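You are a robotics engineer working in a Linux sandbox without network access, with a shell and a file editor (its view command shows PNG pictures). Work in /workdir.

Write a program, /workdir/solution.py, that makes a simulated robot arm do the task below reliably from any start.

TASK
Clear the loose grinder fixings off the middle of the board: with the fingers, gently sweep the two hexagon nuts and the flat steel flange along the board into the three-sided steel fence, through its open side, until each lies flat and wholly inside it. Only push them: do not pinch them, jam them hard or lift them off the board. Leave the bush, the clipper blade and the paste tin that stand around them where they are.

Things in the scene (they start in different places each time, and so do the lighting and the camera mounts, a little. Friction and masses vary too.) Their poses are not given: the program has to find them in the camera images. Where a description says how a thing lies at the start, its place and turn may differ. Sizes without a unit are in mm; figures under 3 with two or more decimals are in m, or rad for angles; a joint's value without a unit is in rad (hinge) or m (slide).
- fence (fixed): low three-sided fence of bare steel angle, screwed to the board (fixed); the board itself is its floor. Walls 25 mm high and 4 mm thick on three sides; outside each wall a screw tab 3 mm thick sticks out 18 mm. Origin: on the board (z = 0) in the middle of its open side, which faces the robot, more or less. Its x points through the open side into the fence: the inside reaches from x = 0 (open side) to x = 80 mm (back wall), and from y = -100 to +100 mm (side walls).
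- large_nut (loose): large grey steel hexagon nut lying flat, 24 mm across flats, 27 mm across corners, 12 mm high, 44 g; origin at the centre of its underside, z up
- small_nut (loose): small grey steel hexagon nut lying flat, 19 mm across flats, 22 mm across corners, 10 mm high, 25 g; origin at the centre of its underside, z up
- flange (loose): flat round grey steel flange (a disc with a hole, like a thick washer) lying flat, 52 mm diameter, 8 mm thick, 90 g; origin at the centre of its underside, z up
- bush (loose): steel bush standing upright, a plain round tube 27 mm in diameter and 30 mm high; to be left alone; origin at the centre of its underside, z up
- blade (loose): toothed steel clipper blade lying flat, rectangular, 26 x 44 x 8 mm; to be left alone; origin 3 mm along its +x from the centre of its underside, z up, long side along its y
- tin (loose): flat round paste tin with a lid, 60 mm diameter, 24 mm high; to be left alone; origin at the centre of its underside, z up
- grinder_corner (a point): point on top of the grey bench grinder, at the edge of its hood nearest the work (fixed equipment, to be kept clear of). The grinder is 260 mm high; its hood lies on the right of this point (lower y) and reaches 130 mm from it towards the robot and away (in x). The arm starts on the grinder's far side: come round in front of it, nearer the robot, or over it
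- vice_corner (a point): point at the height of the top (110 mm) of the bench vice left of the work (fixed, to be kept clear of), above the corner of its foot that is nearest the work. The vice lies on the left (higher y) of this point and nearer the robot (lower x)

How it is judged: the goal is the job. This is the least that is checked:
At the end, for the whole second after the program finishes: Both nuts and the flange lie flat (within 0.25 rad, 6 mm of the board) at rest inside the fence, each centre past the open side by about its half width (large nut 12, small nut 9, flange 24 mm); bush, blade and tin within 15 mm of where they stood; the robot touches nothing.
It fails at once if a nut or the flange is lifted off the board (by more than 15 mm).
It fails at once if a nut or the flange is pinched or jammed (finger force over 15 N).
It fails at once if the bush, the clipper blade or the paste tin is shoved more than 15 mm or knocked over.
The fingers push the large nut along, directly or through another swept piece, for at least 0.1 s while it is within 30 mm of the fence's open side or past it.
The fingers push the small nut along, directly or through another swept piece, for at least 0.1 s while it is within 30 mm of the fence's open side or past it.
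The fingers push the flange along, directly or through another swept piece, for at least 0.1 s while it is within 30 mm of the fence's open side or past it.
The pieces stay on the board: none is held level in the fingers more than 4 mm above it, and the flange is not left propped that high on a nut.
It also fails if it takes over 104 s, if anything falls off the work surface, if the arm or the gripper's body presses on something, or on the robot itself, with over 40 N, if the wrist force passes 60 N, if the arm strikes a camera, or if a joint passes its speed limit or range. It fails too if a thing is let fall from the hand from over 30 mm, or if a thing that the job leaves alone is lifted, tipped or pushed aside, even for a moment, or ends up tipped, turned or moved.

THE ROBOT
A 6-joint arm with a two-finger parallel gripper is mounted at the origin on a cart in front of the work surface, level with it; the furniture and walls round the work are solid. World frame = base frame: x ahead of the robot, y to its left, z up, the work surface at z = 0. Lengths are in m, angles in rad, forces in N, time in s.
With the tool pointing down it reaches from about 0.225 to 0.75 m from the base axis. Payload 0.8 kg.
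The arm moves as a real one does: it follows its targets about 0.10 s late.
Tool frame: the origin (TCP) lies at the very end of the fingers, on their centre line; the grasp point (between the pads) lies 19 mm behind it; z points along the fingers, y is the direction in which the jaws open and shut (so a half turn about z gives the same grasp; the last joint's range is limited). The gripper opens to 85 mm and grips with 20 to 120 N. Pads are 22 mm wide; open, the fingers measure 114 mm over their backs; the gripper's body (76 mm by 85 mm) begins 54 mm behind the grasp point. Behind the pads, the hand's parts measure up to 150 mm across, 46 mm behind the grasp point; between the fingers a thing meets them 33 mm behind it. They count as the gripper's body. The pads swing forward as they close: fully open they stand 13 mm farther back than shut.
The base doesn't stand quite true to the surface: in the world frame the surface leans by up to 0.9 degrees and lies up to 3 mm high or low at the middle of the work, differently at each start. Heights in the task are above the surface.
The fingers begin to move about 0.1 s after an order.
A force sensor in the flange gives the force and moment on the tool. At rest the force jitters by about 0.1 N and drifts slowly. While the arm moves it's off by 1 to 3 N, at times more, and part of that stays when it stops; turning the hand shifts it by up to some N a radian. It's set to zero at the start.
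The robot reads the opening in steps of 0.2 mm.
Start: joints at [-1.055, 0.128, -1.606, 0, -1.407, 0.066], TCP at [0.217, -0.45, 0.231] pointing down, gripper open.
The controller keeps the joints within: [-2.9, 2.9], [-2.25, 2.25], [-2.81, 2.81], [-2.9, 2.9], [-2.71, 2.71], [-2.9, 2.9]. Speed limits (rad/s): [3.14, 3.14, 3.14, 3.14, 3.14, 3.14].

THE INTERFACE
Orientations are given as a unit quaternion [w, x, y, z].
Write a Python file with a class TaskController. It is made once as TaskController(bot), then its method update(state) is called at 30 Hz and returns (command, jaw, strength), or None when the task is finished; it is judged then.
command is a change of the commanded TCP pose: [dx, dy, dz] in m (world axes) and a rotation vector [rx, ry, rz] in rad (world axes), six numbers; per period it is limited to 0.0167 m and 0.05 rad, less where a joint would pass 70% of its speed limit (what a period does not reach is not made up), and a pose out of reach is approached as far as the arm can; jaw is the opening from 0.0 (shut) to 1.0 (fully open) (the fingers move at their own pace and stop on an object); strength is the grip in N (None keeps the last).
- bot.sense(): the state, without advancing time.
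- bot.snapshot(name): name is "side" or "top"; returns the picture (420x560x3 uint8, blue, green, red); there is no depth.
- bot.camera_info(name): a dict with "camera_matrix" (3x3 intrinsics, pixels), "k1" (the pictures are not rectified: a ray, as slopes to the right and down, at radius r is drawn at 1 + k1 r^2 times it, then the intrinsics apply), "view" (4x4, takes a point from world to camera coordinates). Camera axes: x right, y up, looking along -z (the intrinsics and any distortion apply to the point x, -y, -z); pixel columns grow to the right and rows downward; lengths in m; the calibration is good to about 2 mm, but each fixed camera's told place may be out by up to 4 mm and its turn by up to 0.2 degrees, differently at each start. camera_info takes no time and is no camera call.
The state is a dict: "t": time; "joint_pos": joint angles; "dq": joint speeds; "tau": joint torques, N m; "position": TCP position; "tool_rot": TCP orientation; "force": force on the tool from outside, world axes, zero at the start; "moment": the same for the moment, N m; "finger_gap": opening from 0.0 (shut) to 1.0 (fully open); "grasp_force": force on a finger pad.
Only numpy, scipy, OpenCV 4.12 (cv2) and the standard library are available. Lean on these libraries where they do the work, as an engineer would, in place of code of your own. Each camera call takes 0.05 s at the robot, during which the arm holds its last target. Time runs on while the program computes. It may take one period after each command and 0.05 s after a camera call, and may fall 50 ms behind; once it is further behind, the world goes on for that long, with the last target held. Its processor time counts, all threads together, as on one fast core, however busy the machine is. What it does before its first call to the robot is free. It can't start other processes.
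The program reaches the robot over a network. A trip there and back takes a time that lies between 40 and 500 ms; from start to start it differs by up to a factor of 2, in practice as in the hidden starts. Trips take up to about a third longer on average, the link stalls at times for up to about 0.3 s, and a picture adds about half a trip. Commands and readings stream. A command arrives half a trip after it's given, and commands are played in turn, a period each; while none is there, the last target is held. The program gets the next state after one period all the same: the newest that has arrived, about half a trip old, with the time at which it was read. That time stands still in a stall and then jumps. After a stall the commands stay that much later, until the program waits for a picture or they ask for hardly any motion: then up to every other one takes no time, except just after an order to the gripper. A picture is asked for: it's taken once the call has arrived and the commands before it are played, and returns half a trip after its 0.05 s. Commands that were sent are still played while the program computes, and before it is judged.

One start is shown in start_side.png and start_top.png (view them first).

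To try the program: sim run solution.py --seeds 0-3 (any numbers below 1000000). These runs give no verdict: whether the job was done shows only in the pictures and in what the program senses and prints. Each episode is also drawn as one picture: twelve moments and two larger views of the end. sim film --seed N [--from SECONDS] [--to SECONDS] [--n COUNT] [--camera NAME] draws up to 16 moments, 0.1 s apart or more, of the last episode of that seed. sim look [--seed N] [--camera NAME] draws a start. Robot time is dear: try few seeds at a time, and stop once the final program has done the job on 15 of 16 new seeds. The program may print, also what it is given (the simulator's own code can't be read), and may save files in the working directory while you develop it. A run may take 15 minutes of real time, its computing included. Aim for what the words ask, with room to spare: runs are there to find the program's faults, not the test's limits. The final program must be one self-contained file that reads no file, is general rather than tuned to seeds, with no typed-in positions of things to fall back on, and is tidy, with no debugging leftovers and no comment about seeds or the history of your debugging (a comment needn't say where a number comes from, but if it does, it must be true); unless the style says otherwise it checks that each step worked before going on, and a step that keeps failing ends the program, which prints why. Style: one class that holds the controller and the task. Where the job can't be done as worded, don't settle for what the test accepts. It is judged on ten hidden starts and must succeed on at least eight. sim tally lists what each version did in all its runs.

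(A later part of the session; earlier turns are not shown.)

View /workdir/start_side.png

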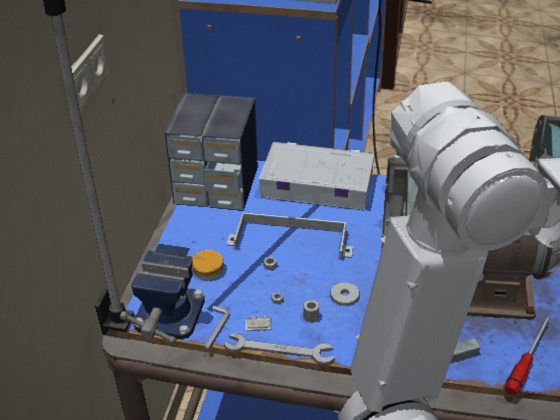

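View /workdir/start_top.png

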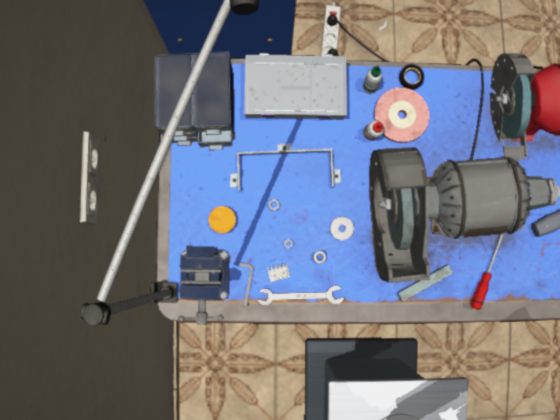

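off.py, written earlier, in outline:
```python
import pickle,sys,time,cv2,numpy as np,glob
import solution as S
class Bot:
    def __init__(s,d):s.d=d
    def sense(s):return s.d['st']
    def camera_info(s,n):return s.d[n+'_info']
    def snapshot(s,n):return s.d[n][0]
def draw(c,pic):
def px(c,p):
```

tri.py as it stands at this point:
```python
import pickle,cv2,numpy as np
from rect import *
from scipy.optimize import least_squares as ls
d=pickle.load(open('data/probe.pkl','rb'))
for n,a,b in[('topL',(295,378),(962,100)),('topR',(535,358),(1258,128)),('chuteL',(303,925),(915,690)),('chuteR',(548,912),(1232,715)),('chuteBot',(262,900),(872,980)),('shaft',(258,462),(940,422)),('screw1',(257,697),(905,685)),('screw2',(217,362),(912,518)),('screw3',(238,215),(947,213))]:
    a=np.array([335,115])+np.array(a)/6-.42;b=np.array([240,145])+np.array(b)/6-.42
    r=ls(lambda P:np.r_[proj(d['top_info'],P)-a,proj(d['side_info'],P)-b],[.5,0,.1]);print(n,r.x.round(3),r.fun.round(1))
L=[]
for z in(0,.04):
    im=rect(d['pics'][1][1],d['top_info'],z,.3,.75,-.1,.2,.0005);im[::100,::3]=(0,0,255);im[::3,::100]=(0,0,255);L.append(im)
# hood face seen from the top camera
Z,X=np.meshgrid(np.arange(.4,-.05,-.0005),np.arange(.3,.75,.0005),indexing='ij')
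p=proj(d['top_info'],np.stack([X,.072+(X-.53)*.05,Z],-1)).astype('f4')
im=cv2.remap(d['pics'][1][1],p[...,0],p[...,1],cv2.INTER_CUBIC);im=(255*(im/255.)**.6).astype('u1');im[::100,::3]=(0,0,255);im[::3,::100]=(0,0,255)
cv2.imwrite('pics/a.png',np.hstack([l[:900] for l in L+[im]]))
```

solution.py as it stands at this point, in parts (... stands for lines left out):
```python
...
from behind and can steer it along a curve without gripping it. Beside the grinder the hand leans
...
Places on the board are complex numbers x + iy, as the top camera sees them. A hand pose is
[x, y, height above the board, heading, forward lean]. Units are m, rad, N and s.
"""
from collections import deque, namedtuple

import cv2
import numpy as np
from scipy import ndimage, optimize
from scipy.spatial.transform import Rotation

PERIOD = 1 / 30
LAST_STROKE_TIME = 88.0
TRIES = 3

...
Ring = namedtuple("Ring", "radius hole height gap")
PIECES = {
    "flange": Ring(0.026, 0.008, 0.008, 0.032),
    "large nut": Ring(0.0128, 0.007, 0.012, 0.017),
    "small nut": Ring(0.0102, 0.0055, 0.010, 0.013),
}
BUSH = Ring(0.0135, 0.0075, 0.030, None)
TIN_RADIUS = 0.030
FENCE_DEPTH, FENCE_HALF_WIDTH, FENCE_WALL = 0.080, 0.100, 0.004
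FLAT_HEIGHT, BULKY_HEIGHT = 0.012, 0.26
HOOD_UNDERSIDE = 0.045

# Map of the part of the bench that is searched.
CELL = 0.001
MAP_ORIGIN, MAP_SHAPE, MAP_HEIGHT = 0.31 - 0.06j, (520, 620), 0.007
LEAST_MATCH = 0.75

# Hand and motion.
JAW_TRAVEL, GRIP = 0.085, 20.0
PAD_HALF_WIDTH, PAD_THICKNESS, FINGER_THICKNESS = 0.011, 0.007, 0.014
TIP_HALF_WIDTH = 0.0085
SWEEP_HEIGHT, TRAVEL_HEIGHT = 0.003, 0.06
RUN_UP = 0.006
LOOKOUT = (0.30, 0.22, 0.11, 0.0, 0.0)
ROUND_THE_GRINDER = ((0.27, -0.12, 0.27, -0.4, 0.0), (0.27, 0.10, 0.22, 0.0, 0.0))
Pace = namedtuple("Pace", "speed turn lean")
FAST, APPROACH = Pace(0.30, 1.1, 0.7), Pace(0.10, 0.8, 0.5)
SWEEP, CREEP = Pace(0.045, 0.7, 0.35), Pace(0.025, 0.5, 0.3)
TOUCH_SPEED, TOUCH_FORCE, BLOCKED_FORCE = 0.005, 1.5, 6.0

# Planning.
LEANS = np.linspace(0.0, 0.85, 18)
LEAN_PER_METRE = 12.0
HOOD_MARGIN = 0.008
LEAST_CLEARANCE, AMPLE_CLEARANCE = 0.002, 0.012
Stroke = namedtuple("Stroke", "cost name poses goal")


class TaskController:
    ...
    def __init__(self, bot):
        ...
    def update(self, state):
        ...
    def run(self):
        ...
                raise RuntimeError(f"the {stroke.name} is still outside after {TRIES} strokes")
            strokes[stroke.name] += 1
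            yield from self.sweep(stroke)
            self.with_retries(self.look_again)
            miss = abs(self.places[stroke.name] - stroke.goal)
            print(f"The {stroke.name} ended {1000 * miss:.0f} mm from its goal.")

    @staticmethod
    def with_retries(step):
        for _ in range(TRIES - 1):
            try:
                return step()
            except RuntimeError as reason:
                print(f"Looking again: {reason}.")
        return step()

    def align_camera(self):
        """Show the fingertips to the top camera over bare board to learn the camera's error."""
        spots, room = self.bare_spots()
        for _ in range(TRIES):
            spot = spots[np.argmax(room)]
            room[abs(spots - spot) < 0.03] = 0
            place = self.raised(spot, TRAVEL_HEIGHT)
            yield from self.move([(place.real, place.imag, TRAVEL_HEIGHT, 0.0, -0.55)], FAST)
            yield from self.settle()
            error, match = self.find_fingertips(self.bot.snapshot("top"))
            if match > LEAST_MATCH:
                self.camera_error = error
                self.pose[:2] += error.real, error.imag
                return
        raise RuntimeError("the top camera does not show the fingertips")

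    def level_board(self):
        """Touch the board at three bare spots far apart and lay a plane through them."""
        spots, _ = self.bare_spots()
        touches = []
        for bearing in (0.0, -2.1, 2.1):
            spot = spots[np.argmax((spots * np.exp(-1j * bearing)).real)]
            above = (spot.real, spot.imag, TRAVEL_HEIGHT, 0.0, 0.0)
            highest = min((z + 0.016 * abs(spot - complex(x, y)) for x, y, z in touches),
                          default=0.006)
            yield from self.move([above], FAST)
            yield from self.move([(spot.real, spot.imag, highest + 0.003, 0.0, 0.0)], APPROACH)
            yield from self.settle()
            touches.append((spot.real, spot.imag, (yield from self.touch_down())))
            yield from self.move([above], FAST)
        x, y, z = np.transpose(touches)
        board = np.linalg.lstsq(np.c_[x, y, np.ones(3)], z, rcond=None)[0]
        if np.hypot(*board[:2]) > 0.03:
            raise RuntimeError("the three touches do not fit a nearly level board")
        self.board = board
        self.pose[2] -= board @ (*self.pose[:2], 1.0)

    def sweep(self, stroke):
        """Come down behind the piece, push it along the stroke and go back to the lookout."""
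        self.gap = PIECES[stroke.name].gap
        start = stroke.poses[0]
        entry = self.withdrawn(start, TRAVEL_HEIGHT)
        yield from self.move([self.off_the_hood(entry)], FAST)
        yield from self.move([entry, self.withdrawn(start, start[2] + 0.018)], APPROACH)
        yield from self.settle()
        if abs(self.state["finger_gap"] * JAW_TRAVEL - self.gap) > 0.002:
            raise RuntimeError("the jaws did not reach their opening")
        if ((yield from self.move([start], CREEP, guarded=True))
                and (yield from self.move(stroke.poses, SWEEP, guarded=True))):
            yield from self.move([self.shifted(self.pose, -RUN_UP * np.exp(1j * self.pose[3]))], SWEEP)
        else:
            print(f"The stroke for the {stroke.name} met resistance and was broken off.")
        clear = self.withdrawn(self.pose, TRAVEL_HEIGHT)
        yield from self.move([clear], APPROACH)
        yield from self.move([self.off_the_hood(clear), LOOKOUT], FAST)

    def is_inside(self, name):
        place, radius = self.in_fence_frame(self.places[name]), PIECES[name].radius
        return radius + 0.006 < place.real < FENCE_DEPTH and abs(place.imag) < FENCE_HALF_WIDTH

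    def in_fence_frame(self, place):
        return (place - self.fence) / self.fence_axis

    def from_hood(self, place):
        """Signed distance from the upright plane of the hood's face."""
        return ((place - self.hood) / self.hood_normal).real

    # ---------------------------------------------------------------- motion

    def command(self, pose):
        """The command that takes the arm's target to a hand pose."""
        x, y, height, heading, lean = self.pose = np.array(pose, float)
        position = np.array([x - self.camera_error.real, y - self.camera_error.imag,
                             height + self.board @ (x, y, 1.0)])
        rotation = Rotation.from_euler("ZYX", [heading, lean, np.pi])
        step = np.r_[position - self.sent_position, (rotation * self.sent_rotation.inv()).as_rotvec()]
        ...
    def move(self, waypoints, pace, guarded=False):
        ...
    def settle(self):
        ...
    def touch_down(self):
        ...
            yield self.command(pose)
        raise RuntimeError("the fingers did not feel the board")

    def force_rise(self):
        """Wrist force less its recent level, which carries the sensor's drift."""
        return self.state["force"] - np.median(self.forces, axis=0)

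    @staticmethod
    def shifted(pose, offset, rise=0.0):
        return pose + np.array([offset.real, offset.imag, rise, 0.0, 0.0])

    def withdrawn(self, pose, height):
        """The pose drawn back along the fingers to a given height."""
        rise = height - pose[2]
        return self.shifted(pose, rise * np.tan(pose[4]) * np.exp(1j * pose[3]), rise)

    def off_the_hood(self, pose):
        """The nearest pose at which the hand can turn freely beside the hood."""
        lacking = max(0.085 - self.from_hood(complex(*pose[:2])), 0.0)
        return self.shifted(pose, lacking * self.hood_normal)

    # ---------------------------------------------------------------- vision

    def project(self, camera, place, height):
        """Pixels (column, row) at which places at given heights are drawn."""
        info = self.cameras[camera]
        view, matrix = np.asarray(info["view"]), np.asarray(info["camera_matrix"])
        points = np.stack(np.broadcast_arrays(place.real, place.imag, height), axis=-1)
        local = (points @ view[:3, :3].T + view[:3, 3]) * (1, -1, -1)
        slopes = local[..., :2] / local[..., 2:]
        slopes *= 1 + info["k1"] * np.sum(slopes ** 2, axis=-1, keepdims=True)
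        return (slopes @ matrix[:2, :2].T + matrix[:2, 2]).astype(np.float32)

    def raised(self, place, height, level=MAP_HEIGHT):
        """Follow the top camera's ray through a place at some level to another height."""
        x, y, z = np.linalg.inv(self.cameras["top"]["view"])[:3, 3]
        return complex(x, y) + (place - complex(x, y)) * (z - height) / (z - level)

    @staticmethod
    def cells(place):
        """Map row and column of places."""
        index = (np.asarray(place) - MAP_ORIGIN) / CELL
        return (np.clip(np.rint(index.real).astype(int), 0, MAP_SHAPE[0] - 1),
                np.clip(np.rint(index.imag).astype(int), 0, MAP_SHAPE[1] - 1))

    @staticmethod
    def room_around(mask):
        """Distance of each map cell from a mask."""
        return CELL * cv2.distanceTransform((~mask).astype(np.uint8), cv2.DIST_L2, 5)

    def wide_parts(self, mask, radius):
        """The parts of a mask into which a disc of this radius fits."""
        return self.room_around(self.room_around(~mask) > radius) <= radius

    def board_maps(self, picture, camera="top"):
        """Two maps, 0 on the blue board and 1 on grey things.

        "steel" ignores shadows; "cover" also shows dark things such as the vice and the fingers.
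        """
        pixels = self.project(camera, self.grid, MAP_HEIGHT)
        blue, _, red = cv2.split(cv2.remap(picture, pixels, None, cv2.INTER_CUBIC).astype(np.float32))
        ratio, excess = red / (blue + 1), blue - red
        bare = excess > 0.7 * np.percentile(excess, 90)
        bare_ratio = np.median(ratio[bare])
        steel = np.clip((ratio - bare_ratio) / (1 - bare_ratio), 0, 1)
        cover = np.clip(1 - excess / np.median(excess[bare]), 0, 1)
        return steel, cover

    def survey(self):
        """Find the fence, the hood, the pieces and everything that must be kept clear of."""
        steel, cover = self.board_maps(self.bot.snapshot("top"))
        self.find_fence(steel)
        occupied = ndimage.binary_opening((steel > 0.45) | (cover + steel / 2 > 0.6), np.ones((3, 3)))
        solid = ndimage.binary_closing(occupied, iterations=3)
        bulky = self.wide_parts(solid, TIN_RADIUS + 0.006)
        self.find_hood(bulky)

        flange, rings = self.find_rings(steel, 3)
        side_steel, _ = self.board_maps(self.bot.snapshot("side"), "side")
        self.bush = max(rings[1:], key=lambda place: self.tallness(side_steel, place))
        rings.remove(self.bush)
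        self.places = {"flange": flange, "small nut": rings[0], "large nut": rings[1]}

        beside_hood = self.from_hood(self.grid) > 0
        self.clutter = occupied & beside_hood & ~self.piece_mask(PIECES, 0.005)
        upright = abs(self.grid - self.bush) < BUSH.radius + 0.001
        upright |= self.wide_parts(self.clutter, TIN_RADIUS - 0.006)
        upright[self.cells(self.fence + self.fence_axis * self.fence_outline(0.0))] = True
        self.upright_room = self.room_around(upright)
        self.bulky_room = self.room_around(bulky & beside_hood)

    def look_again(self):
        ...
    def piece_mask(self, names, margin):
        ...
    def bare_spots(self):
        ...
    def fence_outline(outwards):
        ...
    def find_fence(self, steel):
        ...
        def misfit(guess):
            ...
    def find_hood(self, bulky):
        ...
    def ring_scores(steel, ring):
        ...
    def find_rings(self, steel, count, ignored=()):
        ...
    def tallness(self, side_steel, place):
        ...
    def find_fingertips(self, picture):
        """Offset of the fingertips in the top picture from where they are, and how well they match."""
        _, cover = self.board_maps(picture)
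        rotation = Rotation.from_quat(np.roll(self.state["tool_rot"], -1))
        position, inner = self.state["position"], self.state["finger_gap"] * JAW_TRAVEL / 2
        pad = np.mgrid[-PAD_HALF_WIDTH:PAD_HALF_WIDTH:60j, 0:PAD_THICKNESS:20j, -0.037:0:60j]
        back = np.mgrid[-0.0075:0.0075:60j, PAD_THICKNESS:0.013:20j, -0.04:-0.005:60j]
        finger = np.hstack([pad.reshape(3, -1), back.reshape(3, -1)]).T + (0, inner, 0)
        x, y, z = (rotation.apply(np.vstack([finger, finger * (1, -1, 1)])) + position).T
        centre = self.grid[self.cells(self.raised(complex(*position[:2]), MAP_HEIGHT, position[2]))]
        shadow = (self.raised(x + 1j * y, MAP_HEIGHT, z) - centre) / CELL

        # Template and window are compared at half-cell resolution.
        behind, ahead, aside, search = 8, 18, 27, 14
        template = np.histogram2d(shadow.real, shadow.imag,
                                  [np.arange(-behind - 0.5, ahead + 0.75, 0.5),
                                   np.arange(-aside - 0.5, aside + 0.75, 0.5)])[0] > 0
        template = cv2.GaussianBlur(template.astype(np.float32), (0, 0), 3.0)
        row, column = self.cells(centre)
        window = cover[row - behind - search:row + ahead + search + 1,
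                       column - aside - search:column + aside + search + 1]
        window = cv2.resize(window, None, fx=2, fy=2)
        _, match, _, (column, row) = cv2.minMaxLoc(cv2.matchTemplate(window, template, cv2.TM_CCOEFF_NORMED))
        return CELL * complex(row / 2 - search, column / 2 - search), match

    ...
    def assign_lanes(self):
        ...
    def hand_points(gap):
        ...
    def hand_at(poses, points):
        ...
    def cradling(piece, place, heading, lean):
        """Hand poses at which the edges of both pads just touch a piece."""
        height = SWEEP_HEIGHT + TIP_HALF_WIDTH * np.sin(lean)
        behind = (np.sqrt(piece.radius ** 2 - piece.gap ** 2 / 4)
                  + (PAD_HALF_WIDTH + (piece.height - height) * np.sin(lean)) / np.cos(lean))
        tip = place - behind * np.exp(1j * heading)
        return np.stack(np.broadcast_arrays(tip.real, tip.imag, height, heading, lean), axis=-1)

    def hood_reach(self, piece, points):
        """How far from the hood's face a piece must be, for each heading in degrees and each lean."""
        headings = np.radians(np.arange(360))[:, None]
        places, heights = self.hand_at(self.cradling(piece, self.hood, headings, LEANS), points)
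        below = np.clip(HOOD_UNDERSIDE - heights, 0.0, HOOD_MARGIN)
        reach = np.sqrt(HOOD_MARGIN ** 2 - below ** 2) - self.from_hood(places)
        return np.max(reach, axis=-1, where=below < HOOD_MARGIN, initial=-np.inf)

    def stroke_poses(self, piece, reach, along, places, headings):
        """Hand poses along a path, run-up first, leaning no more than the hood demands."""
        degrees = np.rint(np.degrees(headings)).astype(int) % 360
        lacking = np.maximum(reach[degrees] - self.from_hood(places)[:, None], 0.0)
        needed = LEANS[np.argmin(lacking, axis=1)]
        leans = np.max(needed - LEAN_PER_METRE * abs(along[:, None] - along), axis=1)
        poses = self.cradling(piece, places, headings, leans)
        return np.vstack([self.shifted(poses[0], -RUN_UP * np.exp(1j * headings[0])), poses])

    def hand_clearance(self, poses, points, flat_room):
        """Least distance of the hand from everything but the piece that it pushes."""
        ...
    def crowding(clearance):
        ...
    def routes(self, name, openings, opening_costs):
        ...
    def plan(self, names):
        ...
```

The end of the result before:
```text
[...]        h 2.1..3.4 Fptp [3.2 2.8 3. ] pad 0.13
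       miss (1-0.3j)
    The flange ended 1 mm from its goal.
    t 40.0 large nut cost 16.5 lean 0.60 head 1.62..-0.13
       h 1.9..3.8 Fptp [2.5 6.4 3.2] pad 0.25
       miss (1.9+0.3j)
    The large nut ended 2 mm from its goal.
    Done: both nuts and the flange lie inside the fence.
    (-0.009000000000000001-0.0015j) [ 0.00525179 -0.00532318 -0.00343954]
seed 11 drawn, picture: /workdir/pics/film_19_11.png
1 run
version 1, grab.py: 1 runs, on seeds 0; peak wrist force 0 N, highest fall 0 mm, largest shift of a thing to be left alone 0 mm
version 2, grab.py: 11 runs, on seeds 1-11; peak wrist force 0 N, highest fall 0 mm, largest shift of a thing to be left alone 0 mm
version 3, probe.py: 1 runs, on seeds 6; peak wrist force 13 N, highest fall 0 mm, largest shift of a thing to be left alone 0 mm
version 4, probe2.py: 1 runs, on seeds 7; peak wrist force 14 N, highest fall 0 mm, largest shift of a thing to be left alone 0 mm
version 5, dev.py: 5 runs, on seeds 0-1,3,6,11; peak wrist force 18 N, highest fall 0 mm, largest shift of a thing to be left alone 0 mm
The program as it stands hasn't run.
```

```bash
cd /workdir; sed -i 's/pad = np.mgrid\[-PAD_HALF_WIDTH:PAD_HALF_WIDTH:60j/pad = np.mgrid[-TIP_HALF_WIDTH:TIP_HALF_WIDTH:60j/' solution.py
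cat > fl.py <<'E'
import pickle,glob,numpy as np,cv2
R=[]
for f in sorted(glob.glob('data/r*.pkl'))[-5:]:
    L=pickle.load(open(f,'rb'))['log'];F=np.array([l[0]['force'] for l in L]);G=np.array([l[3]=='G' for l in L])
    rise=np.array([F[i]-np.median(F[max(0,i-23):i+1],0) for i in range(len(F))]);print(np.linalg.norm(rise,axis=1)[G].max(),max(l[0]['grasp_force'] for l in L))
    im=np.full((260,1750,3),255,'u1');im[:,np.flatnonzero(G)]=225;im[30::50]=180
    for k,c in enumerate([(0,0,255),(0,160,0),(255,0,0)]):cv2.polylines(im,[np.c_[np.arange(len(F)),130-F[:,k]*10].astype('i4')],False,c)
    R.append(im)
cv2.imwrite('pics/b.png',np.vstack(R))
E
python3 fl.py
cat > syn.py <<'E'
from off import *
from multiprocessing import Pool
def one(i):
    g=np.random.default_rng(i);d=pickle.load(open(f'data/s{i%12}.pkl','rb'));c=S.TaskController(Bot(d));c.survey()
    room=c.room_around(c.clutter)
    while 1:
        P={n:complex(g.uniform(.445,.58),g.uniform(.08+p.radius,.365-p.radius)) for n,p in S.PIECES.items()}
        r={n:S.PIECES[n].radius for n in P}
        if all(room[c.cells(P[n])]>r[n]+.018 and c.from_hood(P[n])>r[n]+.003 for n in P) and all(abs(P[a]-P[b])>r[a]+r[b]+.022 for a in P for b in P if a<b):break
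    c.places=dict(P);im=np.full((*S.MAP_SHAPE,3),200,'u1');im[c.clutter]=90;im[c.from_hood(c.grid)<0]=130
    im[c.piece_mask(P,0)]=(255,100,0)
    try:res=planall(c,im)
    except RuntimeError as e:res=None
    return res,cv2.flip(im,-1)[90:,50:550]
if __name__=='__main__':
    R=Pool(4).map(one,range(240));bad=[r[1] for r in R if r[0] is None];ok=sorted([r for r in R if r[0]],key=lambda r:-max(k[1] for k in r[0]))
    print('fail',len(bad),'clear',np.percentile([min(k[2] for k in r[0]) for r in ok],[0,5,25,50]),'cpu',max(sum(k[4] for k in r[0]) for r in ok))
    L=(bad+[r[1] for r in ok])[:12];cv2.imwrite('pics/a.png',np.vstack([np.hstack(L[i:i+4]) for i in(0,4,8)]))
E
OMP_NUM_THREADS=1 python3 syn.py
```

View /workdir/pics/b.png

View /workdir/pics/a.png

```text
1.6334501347912973 8.117169265806297
2.5540431632361726 4.796568725723773
2.6515636251212733 8.853180329315364
1.6226959758339499 6.152359787374735
2.1181875721139884 6.802767091139685
fail 26 clear [2.  3.  5.2 5.9] cpu 1.97
```

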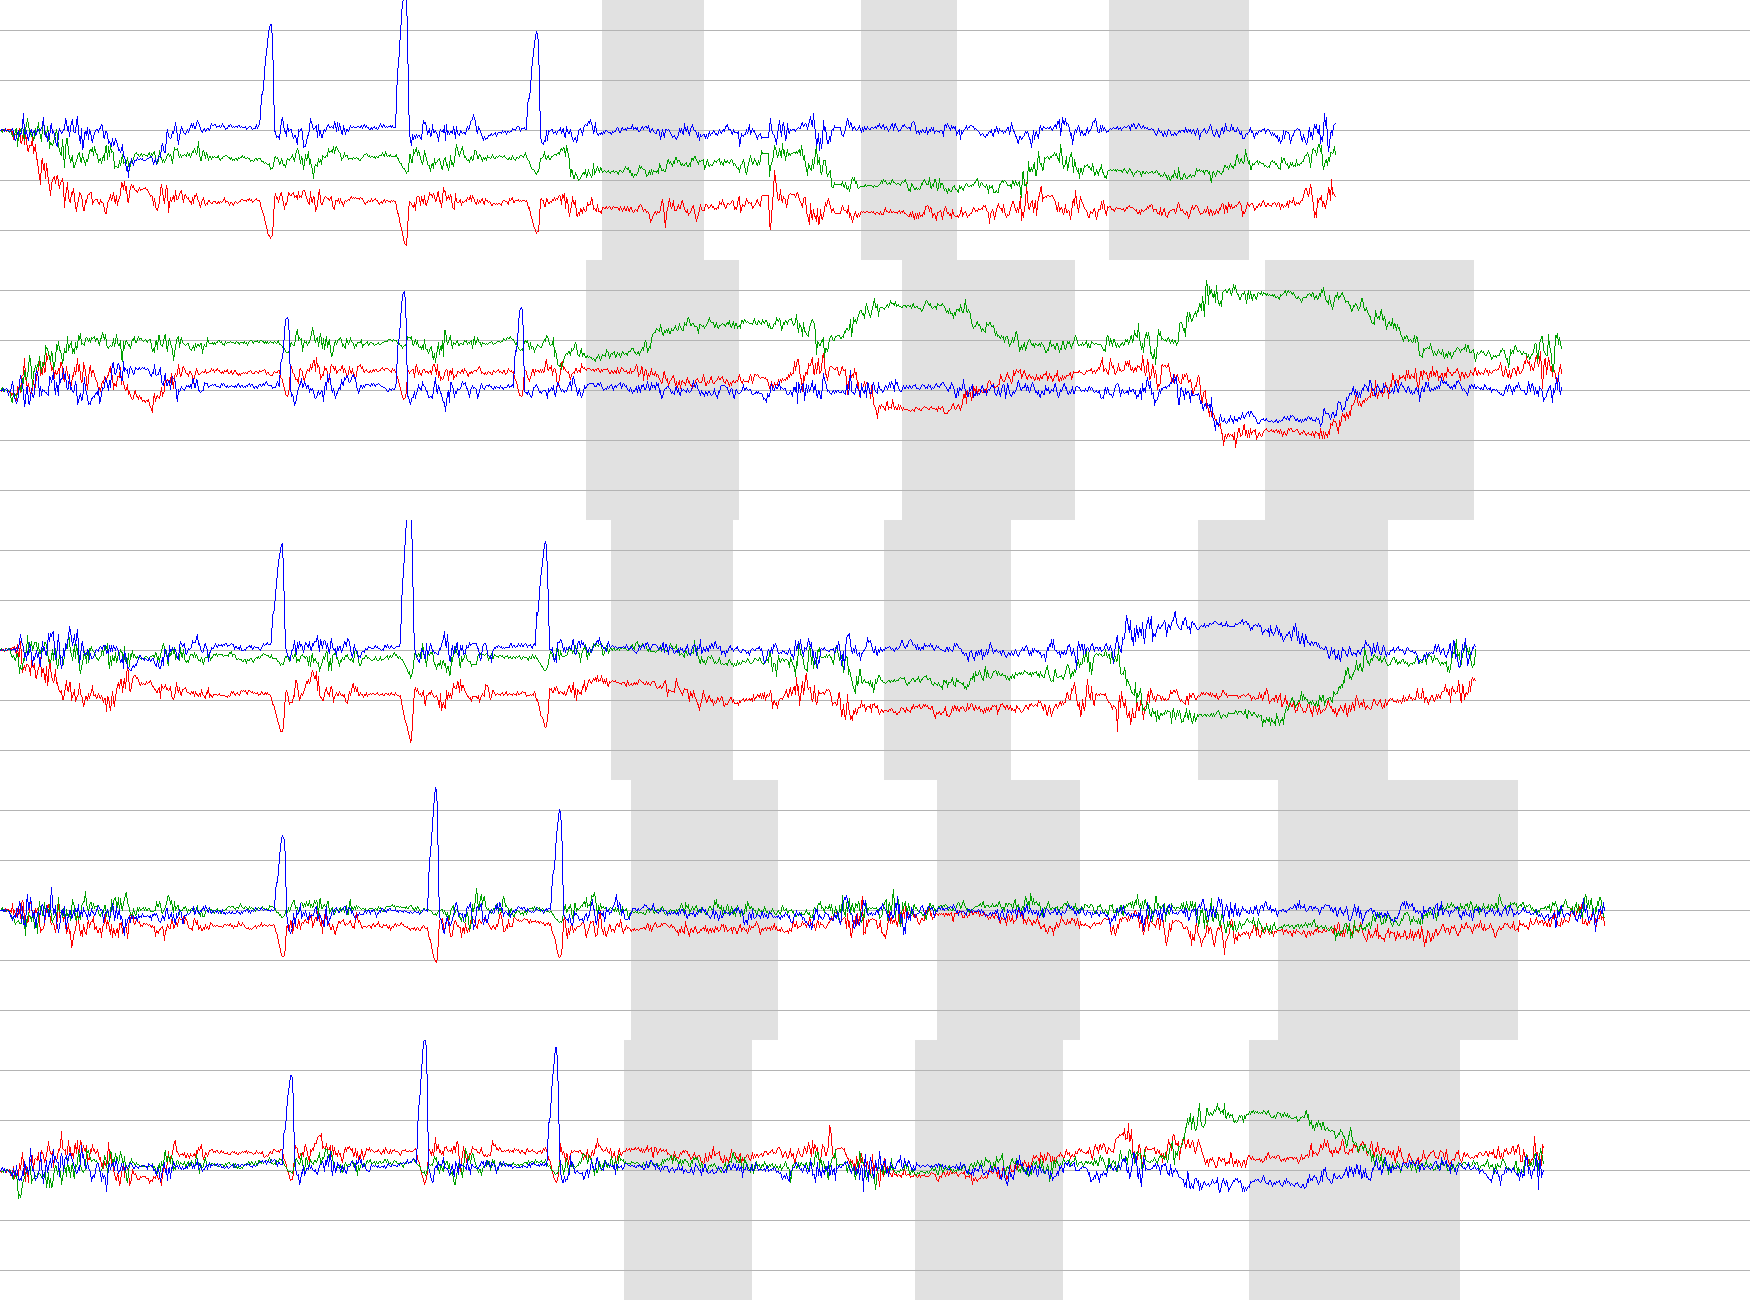

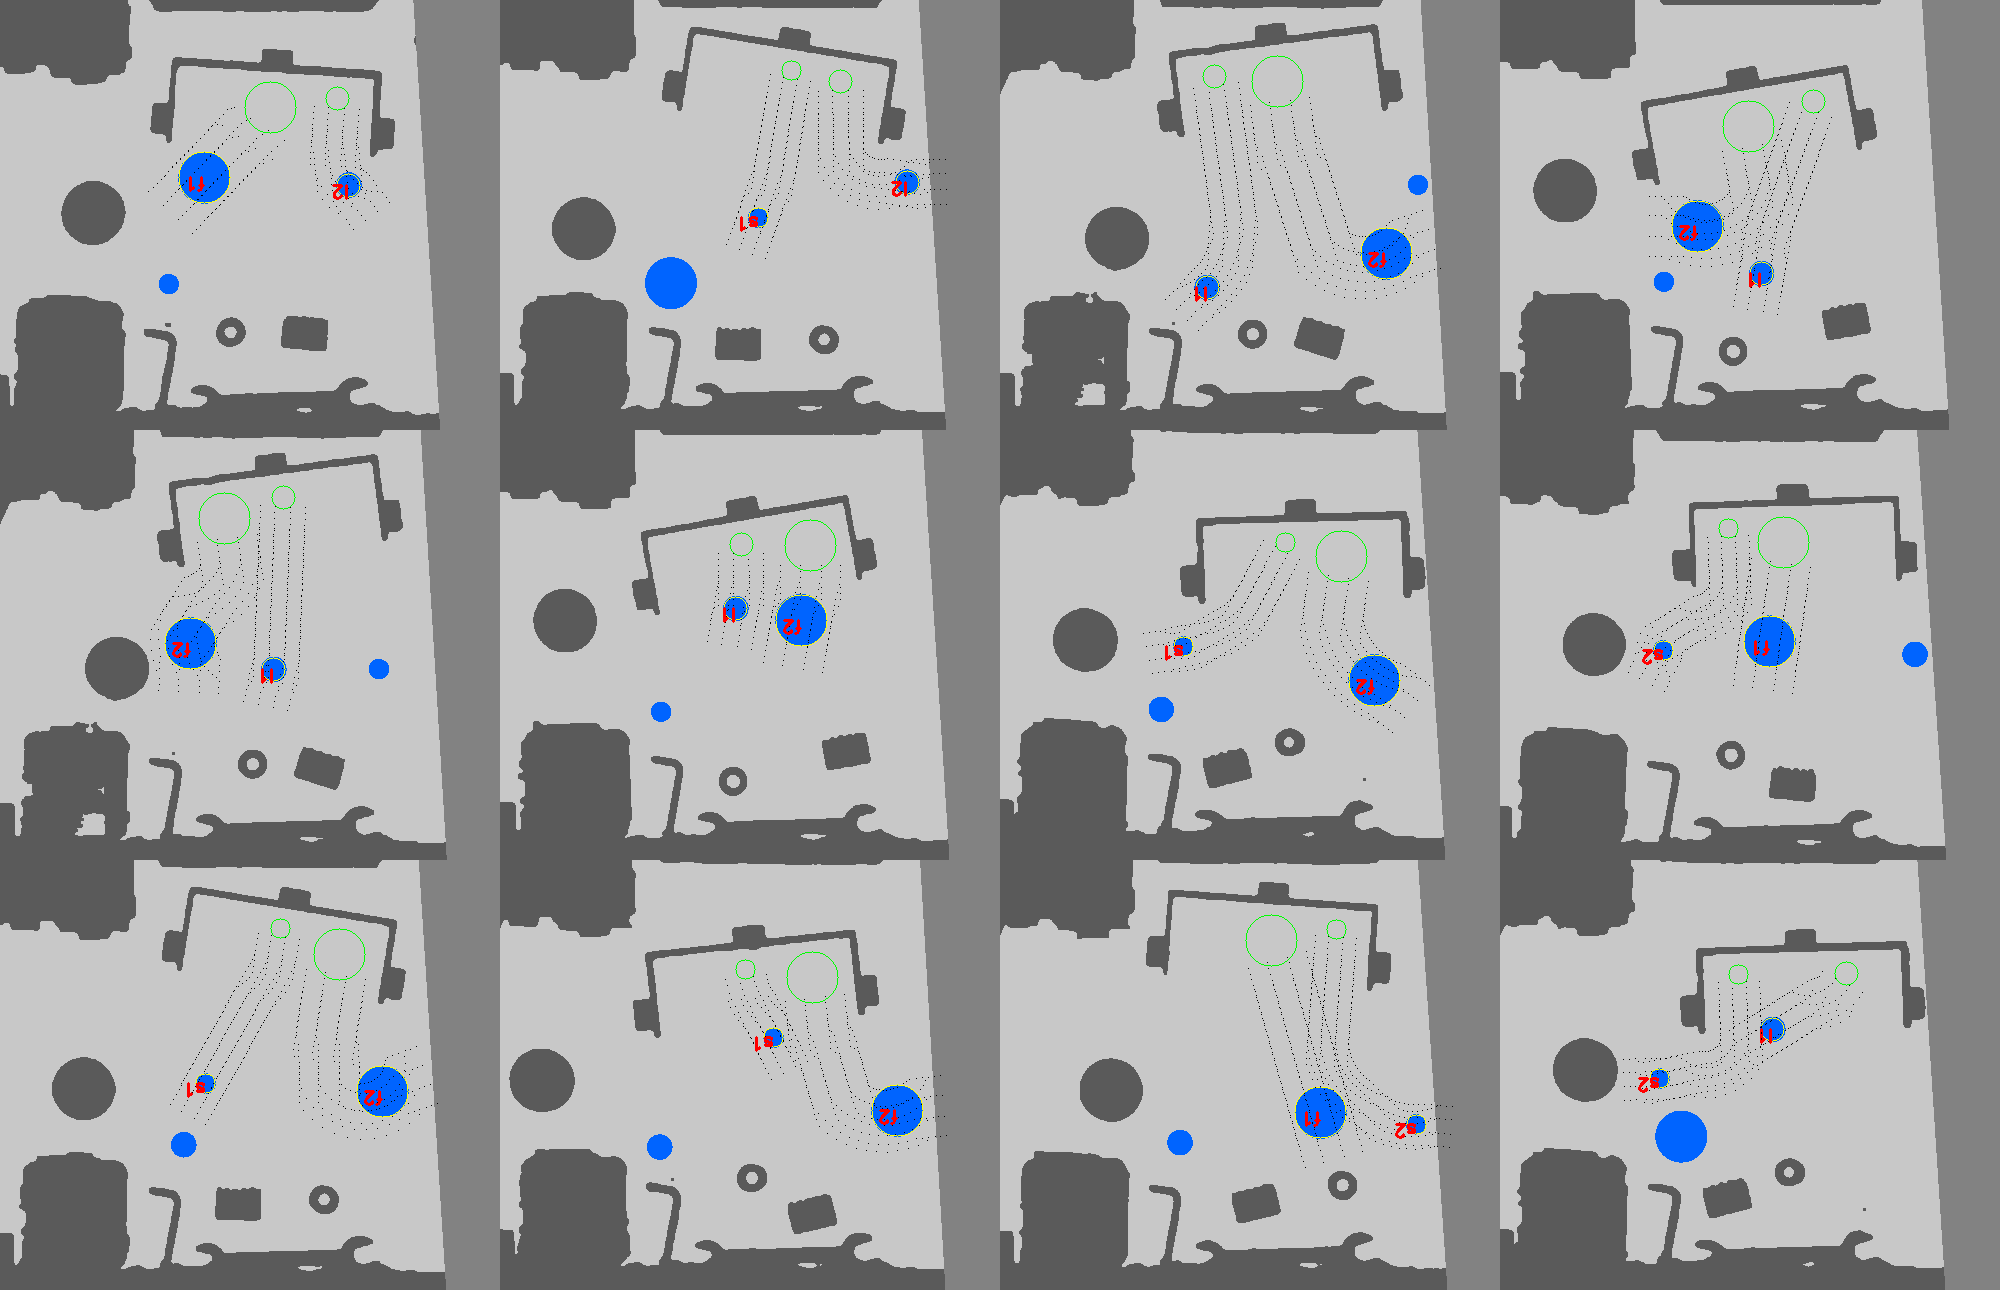

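```bash
cd /workdir; python3 - <<'E'
s=open('solution.py').read()
def r(a,b):
    global s
    assert s.count(a)==1,a
    s=s.replace(a,b)
r("HOOD_UNDERSIDE = 0.045","HOOD_UNDERSIDE = 0.047");r("RUN_UP = 0.006","RUN_UP = 0.005")
r("0.003, 0.06\n","0.003, 0.07\n");r("= 0.005, 1.5, 6.0","= 0.004, 1.5, 6.0")
r('''def stroke_poses(self, piece, reach, along, places, headings):
        """Hand poses along a path, run-up first, leaning no more than the hood demands."""
        degrees = np.rint(np.degrees(headings)).astype(int) % 360
        lacking = np.maximum(reach[degrees] - self.from_hood(places)[:, None], 0.0)
        needed = LEANS[np.argmin(lacking, axis=1)]
''','''def stroke_poses(self, piece, reach, first_lean, along, places, headings):
        """Hand poses along a path, run-up first; the hand straightens up as the hood allows."""
        lacking = np.maximum(reach[self.whole_degrees(headings)] - self.from_hood(places)[:, None], 0.0)
        needed = np.maximum(LEANS[np.argmin(lacking, axis=1)], first_lean - along * LEAN_PER_METRE / 2)
''')
r('''    def hood_reach(''','''    @staticmethod
    def whole_degrees(headings):
        return np.rint(np.degrees(headings)).astype(int) % 360

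    def hood_reach(''')
r("LEANS = np.linspace(0.0, 0.85, 18)\n","""HEADINGS = np.radians(np.arange(-120, 131, 10))
LAST_HEADINGS = np.radians(np.arange(-30, 31, 10))
ROUTES_TRIED, ROUTE_POINTS = 10000, 56
LEANS = np.linspace(0.0, 0.9, 19)
""")
s=s[:s.index('''    @staticmethod
    def crowding''')]+'''    @staticmethod
    def crowding(clearance):
        """Cost of passing close to something."""
        cost = 15 * np.maximum(1 - clearance / AMPLE_CLEARANCE, 0.0) ** 2
        return np.where(clearance < LEAST_CLEARANCE, np.inf, cost)

    def descent_cost(self, start, points, flat_room):
        way_down = np.linspace(start, self.withdrawn(start, TRAVEL_HEIGHT), 8)
        return self.crowding(self.hand_clearance(way_down, points, flat_room)) + 3 * start[4]

    def openings(self, name, points, flat_room):
        """For each heading, the cost of coming down behind a piece and the best lean for it."""
        costs = np.empty((len(HEADINGS), len(LEANS)))
        for row, heading in zip(costs, HEADINGS + np.angle(self.fence_axis)):
            behind = self.places[name] - RUN_UP * np.exp(1j * heading)
            row[:] = [self.descent_cost(start, points, flat_room)
                      for start in self.cradling(PIECES[name], behind, heading, LEANS)]
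        return costs.min(axis=1), LEANS[costs.argmin(axis=1)]

    def routes(self, name, opening_costs):
        """Paths into the fence, each made of a straight, an arc, a straight, an arc and a straight.

        Returns their costs and openings, and the distances, places and headings along them.
        """
        piece, start = PIECES[name], self.in_fence_frame(self.places[name])
        depth = FENCE_DEPTH - piece.radius - AMPLE_CLEARANCE
        seat = 0.008
        opening, middle, last, bend, run = (values.ravel() for values in np.meshgrid(
            np.flatnonzero(np.isfinite(opening_costs)), HEADINGS, LAST_HEADINGS,
            piece.radius + np.array([0.008, 0.025, 0.06]), np.arange(0.0, 0.26, 0.02)))
        first = HEADINGS[opening]
        turns = np.array([middle - first, last - middle])
        arcs = np.sum(2 * bend * np.sin(abs(turns) / 2) * np.exp(1j * ([first, middle] + turns / 2)), axis=0)
        corner = start + seat * np.exp(1j * first) + run * np.exp(1j * middle) + arcs
        finish = (depth - corner.real) / np.cos(last)
        lane = corner.imag + finish * np.sin(last)
        length = seat + bend * abs(turns).sum(axis=0) + run + finish
        costs = (opening_costs[opening] + 20 * length + abs(last) + 120 * abs(lane - self.lanes[name])
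                 + abs(turns).sum(axis=0) * (0.5 + 2 * piece.radius / bend))
        distinct = (turns[1] != 0) | (run == 0)
        kept = np.flatnonzero(distinct & (finish > 0) & (abs(lane) < FENCE_HALF_WIDTH - piece.radius))
        kept = kept[np.argsort(costs[kept])][:ROUTES_TRIED]

        along = np.linspace(0.0, length[kept], ROUTE_POINTS)
        headings = first[kept] + np.angle(self.fence_axis)
        for turn, begins in zip(turns[:, kept], (seat, (seat + bend * abs(turns[0]) + run)[kept])):
            headings = headings + np.sign(turn) * np.clip((along - begins) / bend[kept], 0.0, abs(turn))
        travel = integrate.cumulative_trapezoid(np.exp(1j * headings), along, axis=0, initial=0)
        return costs[kept], opening[kept], along.T, self.places[name] + travel.T, headings.T

    def plan(self, names):
        """The shortest, straightest and roomiest stroke that brings one of the pieces in."""
        best = Stroke(np.inf, None, None, None)
        for name in sorted(names, key=lambda name: abs(self.places[name] - self.fence)):
            piece = PIECES[name]
            points = self.hand_points(piece.gap)
            reach = self.hood_reach(piece, points)
            flat_room = self.room_around(self.clutter | self.piece_mask(set(PIECES) - {name}, 0.001))
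            opening_costs, leans = self.openings(name, points, flat_room)
            costs, opening, along, places, headings = self.routes(name, opening_costs)

            # A piece that already lies close to something may stay that close.
            room = flat_room[self.cells(places)] - piece.radius
            costs += self.crowding(room.min(axis=1) + np.maximum(2 * LEAST_CLEARANCE - room[:, 0], 0.0))
            lacking = reach.min(axis=1)[self.whole_degrees(headings)] - self.from_hood(places)
            costs += 500 * np.maximum(lacking.max(axis=1) - np.maximum(lacking[:, 0], 0.0), 0.0)

            for k in np.argsort(costs)[:ROUTES_TRIED // 10]:
                if costs[k] >= best.cost:
                    break
                poses = self.stroke_poses(piece, reach, leans[opening[k]], along[k], places[k], headings[k])
                cost = (costs[k] - opening_costs[opening[k]] + self.descent_cost(poses[0], points, flat_room)
                        + 3 * poses[:, 4].mean() + self.crowding(self.hand_clearance(poses[1:], points, flat_room)))
                if cost < best.cost:
                    best = Stroke(cost, name, poses, places[k, -1])
        if best.name is None:
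            raise RuntimeError(f"there is no clear way to sweep the {' or the '.join(names)}")
        return best
'''
r("import ndimage","import integrate, ndimage")
r("steel = np.clip((ratio - bare_ratio) / (1 - bare_ratio), 0, 1)","steel = np.clip((ratio - bare_ratio) / (1 - bare_ratio), -0.2, 1)")
r('''        occupied = ndimage.binary_opening((steel > 0.45) | (cover + steel / 2 > 0.6), np.ones((3, 3)))
''','''        blobs, _ = ndimage.label((steel > 0.45) | ((cover > 0.45) & (cover + steel > 0.55)))
        occupied = (blobs > 0) & (np.bincount(blobs.ravel())[blobs] > SPECK_CELLS)
''')
r("LEAST_MATCH = 0.75\n","LEAST_MATCH = 0.75\nSPECK_CELLS = 60\n")
r('"steel" ignores shadows;','"steel" does not rise in shadows;')
open('solution.py','w').write(s)
E
export OMP_NUM_THREADS=1; python3 off.py | cut -c1-170;  python3 syn.py
mkdir -p looks; for s in $(seq 20 55); do f=$(sim look --seed $s --camera top | sed 's/picture: //'); mv $f looks/t$s.png;  done
```

View /workdir/pics/a.png

```text
0 0.32 hood 0.0780 1.630 tall 0.08 -0.26 [[0.99, -0.02, -0.38], [-0.0, 0.65, 0.97], [0.0, 0.98, 0.61]] false 0.72 0.60
    [('flange', 2.2, 11.8, 0.0, 0.81), ('small nut', 3.3, 19.2, 0.0, 0.32), ('large nut', 4.0, 10.0, 0.05, 0.19)]
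1 0.21 hood 0.0840 1.631 tall 0.12 -0.25 [[0.99, 0.08, -0.25], [0.0, 0.65, 0.96], [0.0, 0.97, 0.62]] false 0.69 0.60
    [('small nut', 4.8, 12.6, 0.0, 0.51), ('flange', 6.6, 11.0, 0.0, 0.36), ('large nut', 10.7, 9.9, 0.9, 0.22)]
2 0.22 hood 0.0793 1.635 tall 0.09 -0.26 [[0.98, 0.08, -0.23], [-0.0, 0.58, 0.93], [0.0, 0.98, 0.64]] false 0.70 0.60
    [('large nut', 2.1, 26.2, 0.0, 0.45), ('flange', 4.9, 11.0, 0.0, 0.47), ('small nut', 8.4, 11.6, 0.45, 0.27)]
3 0.27 hood 0.0744 1.635 tall 0.06 -0.28 [[0.99, 0.06, -0.26], [0.0, 0.64, 0.97], [0.0, 0.99, 0.64]] false 0.70 0.61
    [('small nut', 3.9, 13.0, 0.0, 0.54), ('large nut', 4.0, 22.2, 0.0, 0.34), ('flange', 11.9, 9.8, 0.8, 0.35)]
4 0.24 hood 0.0793 1.640 tall 0.10 -0.26 [[0.99, 0.05, -0.28], [0.0, 0.64, 0.98], [0.0, 0.99, 0.65]] false 0.70 0.61
    [('flange', 2.6, 23.4, 0.0, 0.47), ('large nut', 3.8, 9.0, 0.0, 0.41), ('small nut', 8.0, 10.0, 0.5, 0.3)]
5 0.21 hood 0.0782 1.634 tall 0.19 -0.27 [[0.99, 0.08, -0.23], [0.0, 0.63, 0.97], [0.0, 0.97, 0.64]] false 0.72 0.61
    [('large nut', 3.0, 13.0, 0.0, 0.43), ('flange', 4.1, 22.6, 0.0, 0.33), ('small nut', 6.6, 12.0, 0.5, 0.19)]
6 0.21 hood 0.0752 1.637 tall 0.15 -0.26 [[0.99, -0.0, -0.33], [-0.0, 0.68, 0.98], [0.0, 0.99, 0.65]] false 0.67 0.61
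    [('large nut', 3.1, 10.8, 0.0, 0.42), ('flange', 3.3, 24.8, 0.0, 0.24), ('small nut', 13.9, 5.7, 0.9, 0.14)]
7 0.20 hood 0.0783 1.636 tall 0.04 -0.27 [[0.99, 0.03, -0.31], [0.0, 0.66, 0.99], [0.0, 0.99, 0.64]] false 0.68 0.61
    [('small nut', 3.5, 11.0, 0.0, 0.56), ('flange', 4.6, 9.4, 0.0, 0.45), ('large nut', 4.9, 15.4, 0.0, 0.24)]
8 0.32 hood 0.0771 1.632 tall 0.07 -0.27 [[0.98, 0.12, -0.15], [0.0, 0.66, 0.97], [0.0, 0.99, 0.66]] false 0.71 0.61
    [('large nut', 2.8, 12.0, 0.0, 0.68), ('small nut', 4.1, 23.9, 0.0, 0.43), ('flange', 9.5, 11.0, 0.6, 0.17)]
9 0.23 hood 0.0788 1.634 tall 0.15 -0.24 [[0.98, 0.07, -0.22], [0.0, 0.63, 0.95], [0.0, 0.98, 0.66]] false 0.70 0.61
    [('flange', 2.9, 9.8, 0.0, 0.5), ('small nut', 3.2, 15.0, 0.0, 0.32), ('large nut', 6.4, 12.8, 0.3, 0.19)]
10 0.22 hood 0.0803 1.631 tall 0.07 -0.27 [[0.99, 0.08, -0.23], [0.0, 0.68, 0.98], [0.0, 0.99, 0.65]] false 0.67 0.62
    [('large nut', 3.0, 26.2, 0.0, 0.47), ('small nut', 4.3, 12.0, 0.0, 0.31), ('flange', 7.4, 11.8, 0.65, 0.18)]
11 0.22 hood 0.0783 1.636 tall 0.19 -0.16 [[0.99, 0.05, -0.26], [-0.0, 0.66, 0.96], [0.0, 0.99, 0.67]] false 0.71 0.61
    [('small nut', 3.6, 20.0, 0.0, 0.51), ('flange', 9.8, 6.4, 0.0, 0.3), ('large nut', 10.7, 10.9, 0.8, 0.18)]
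((-0.001-0.0025j), 0.9712095856666565)
((-0.001-0.0025j), 0.9826268553733826)
(0.001j, 0.9628130793571472)
fail 3 clear [ 2.   4.4  8.4 10.6] cpu 2.91
```

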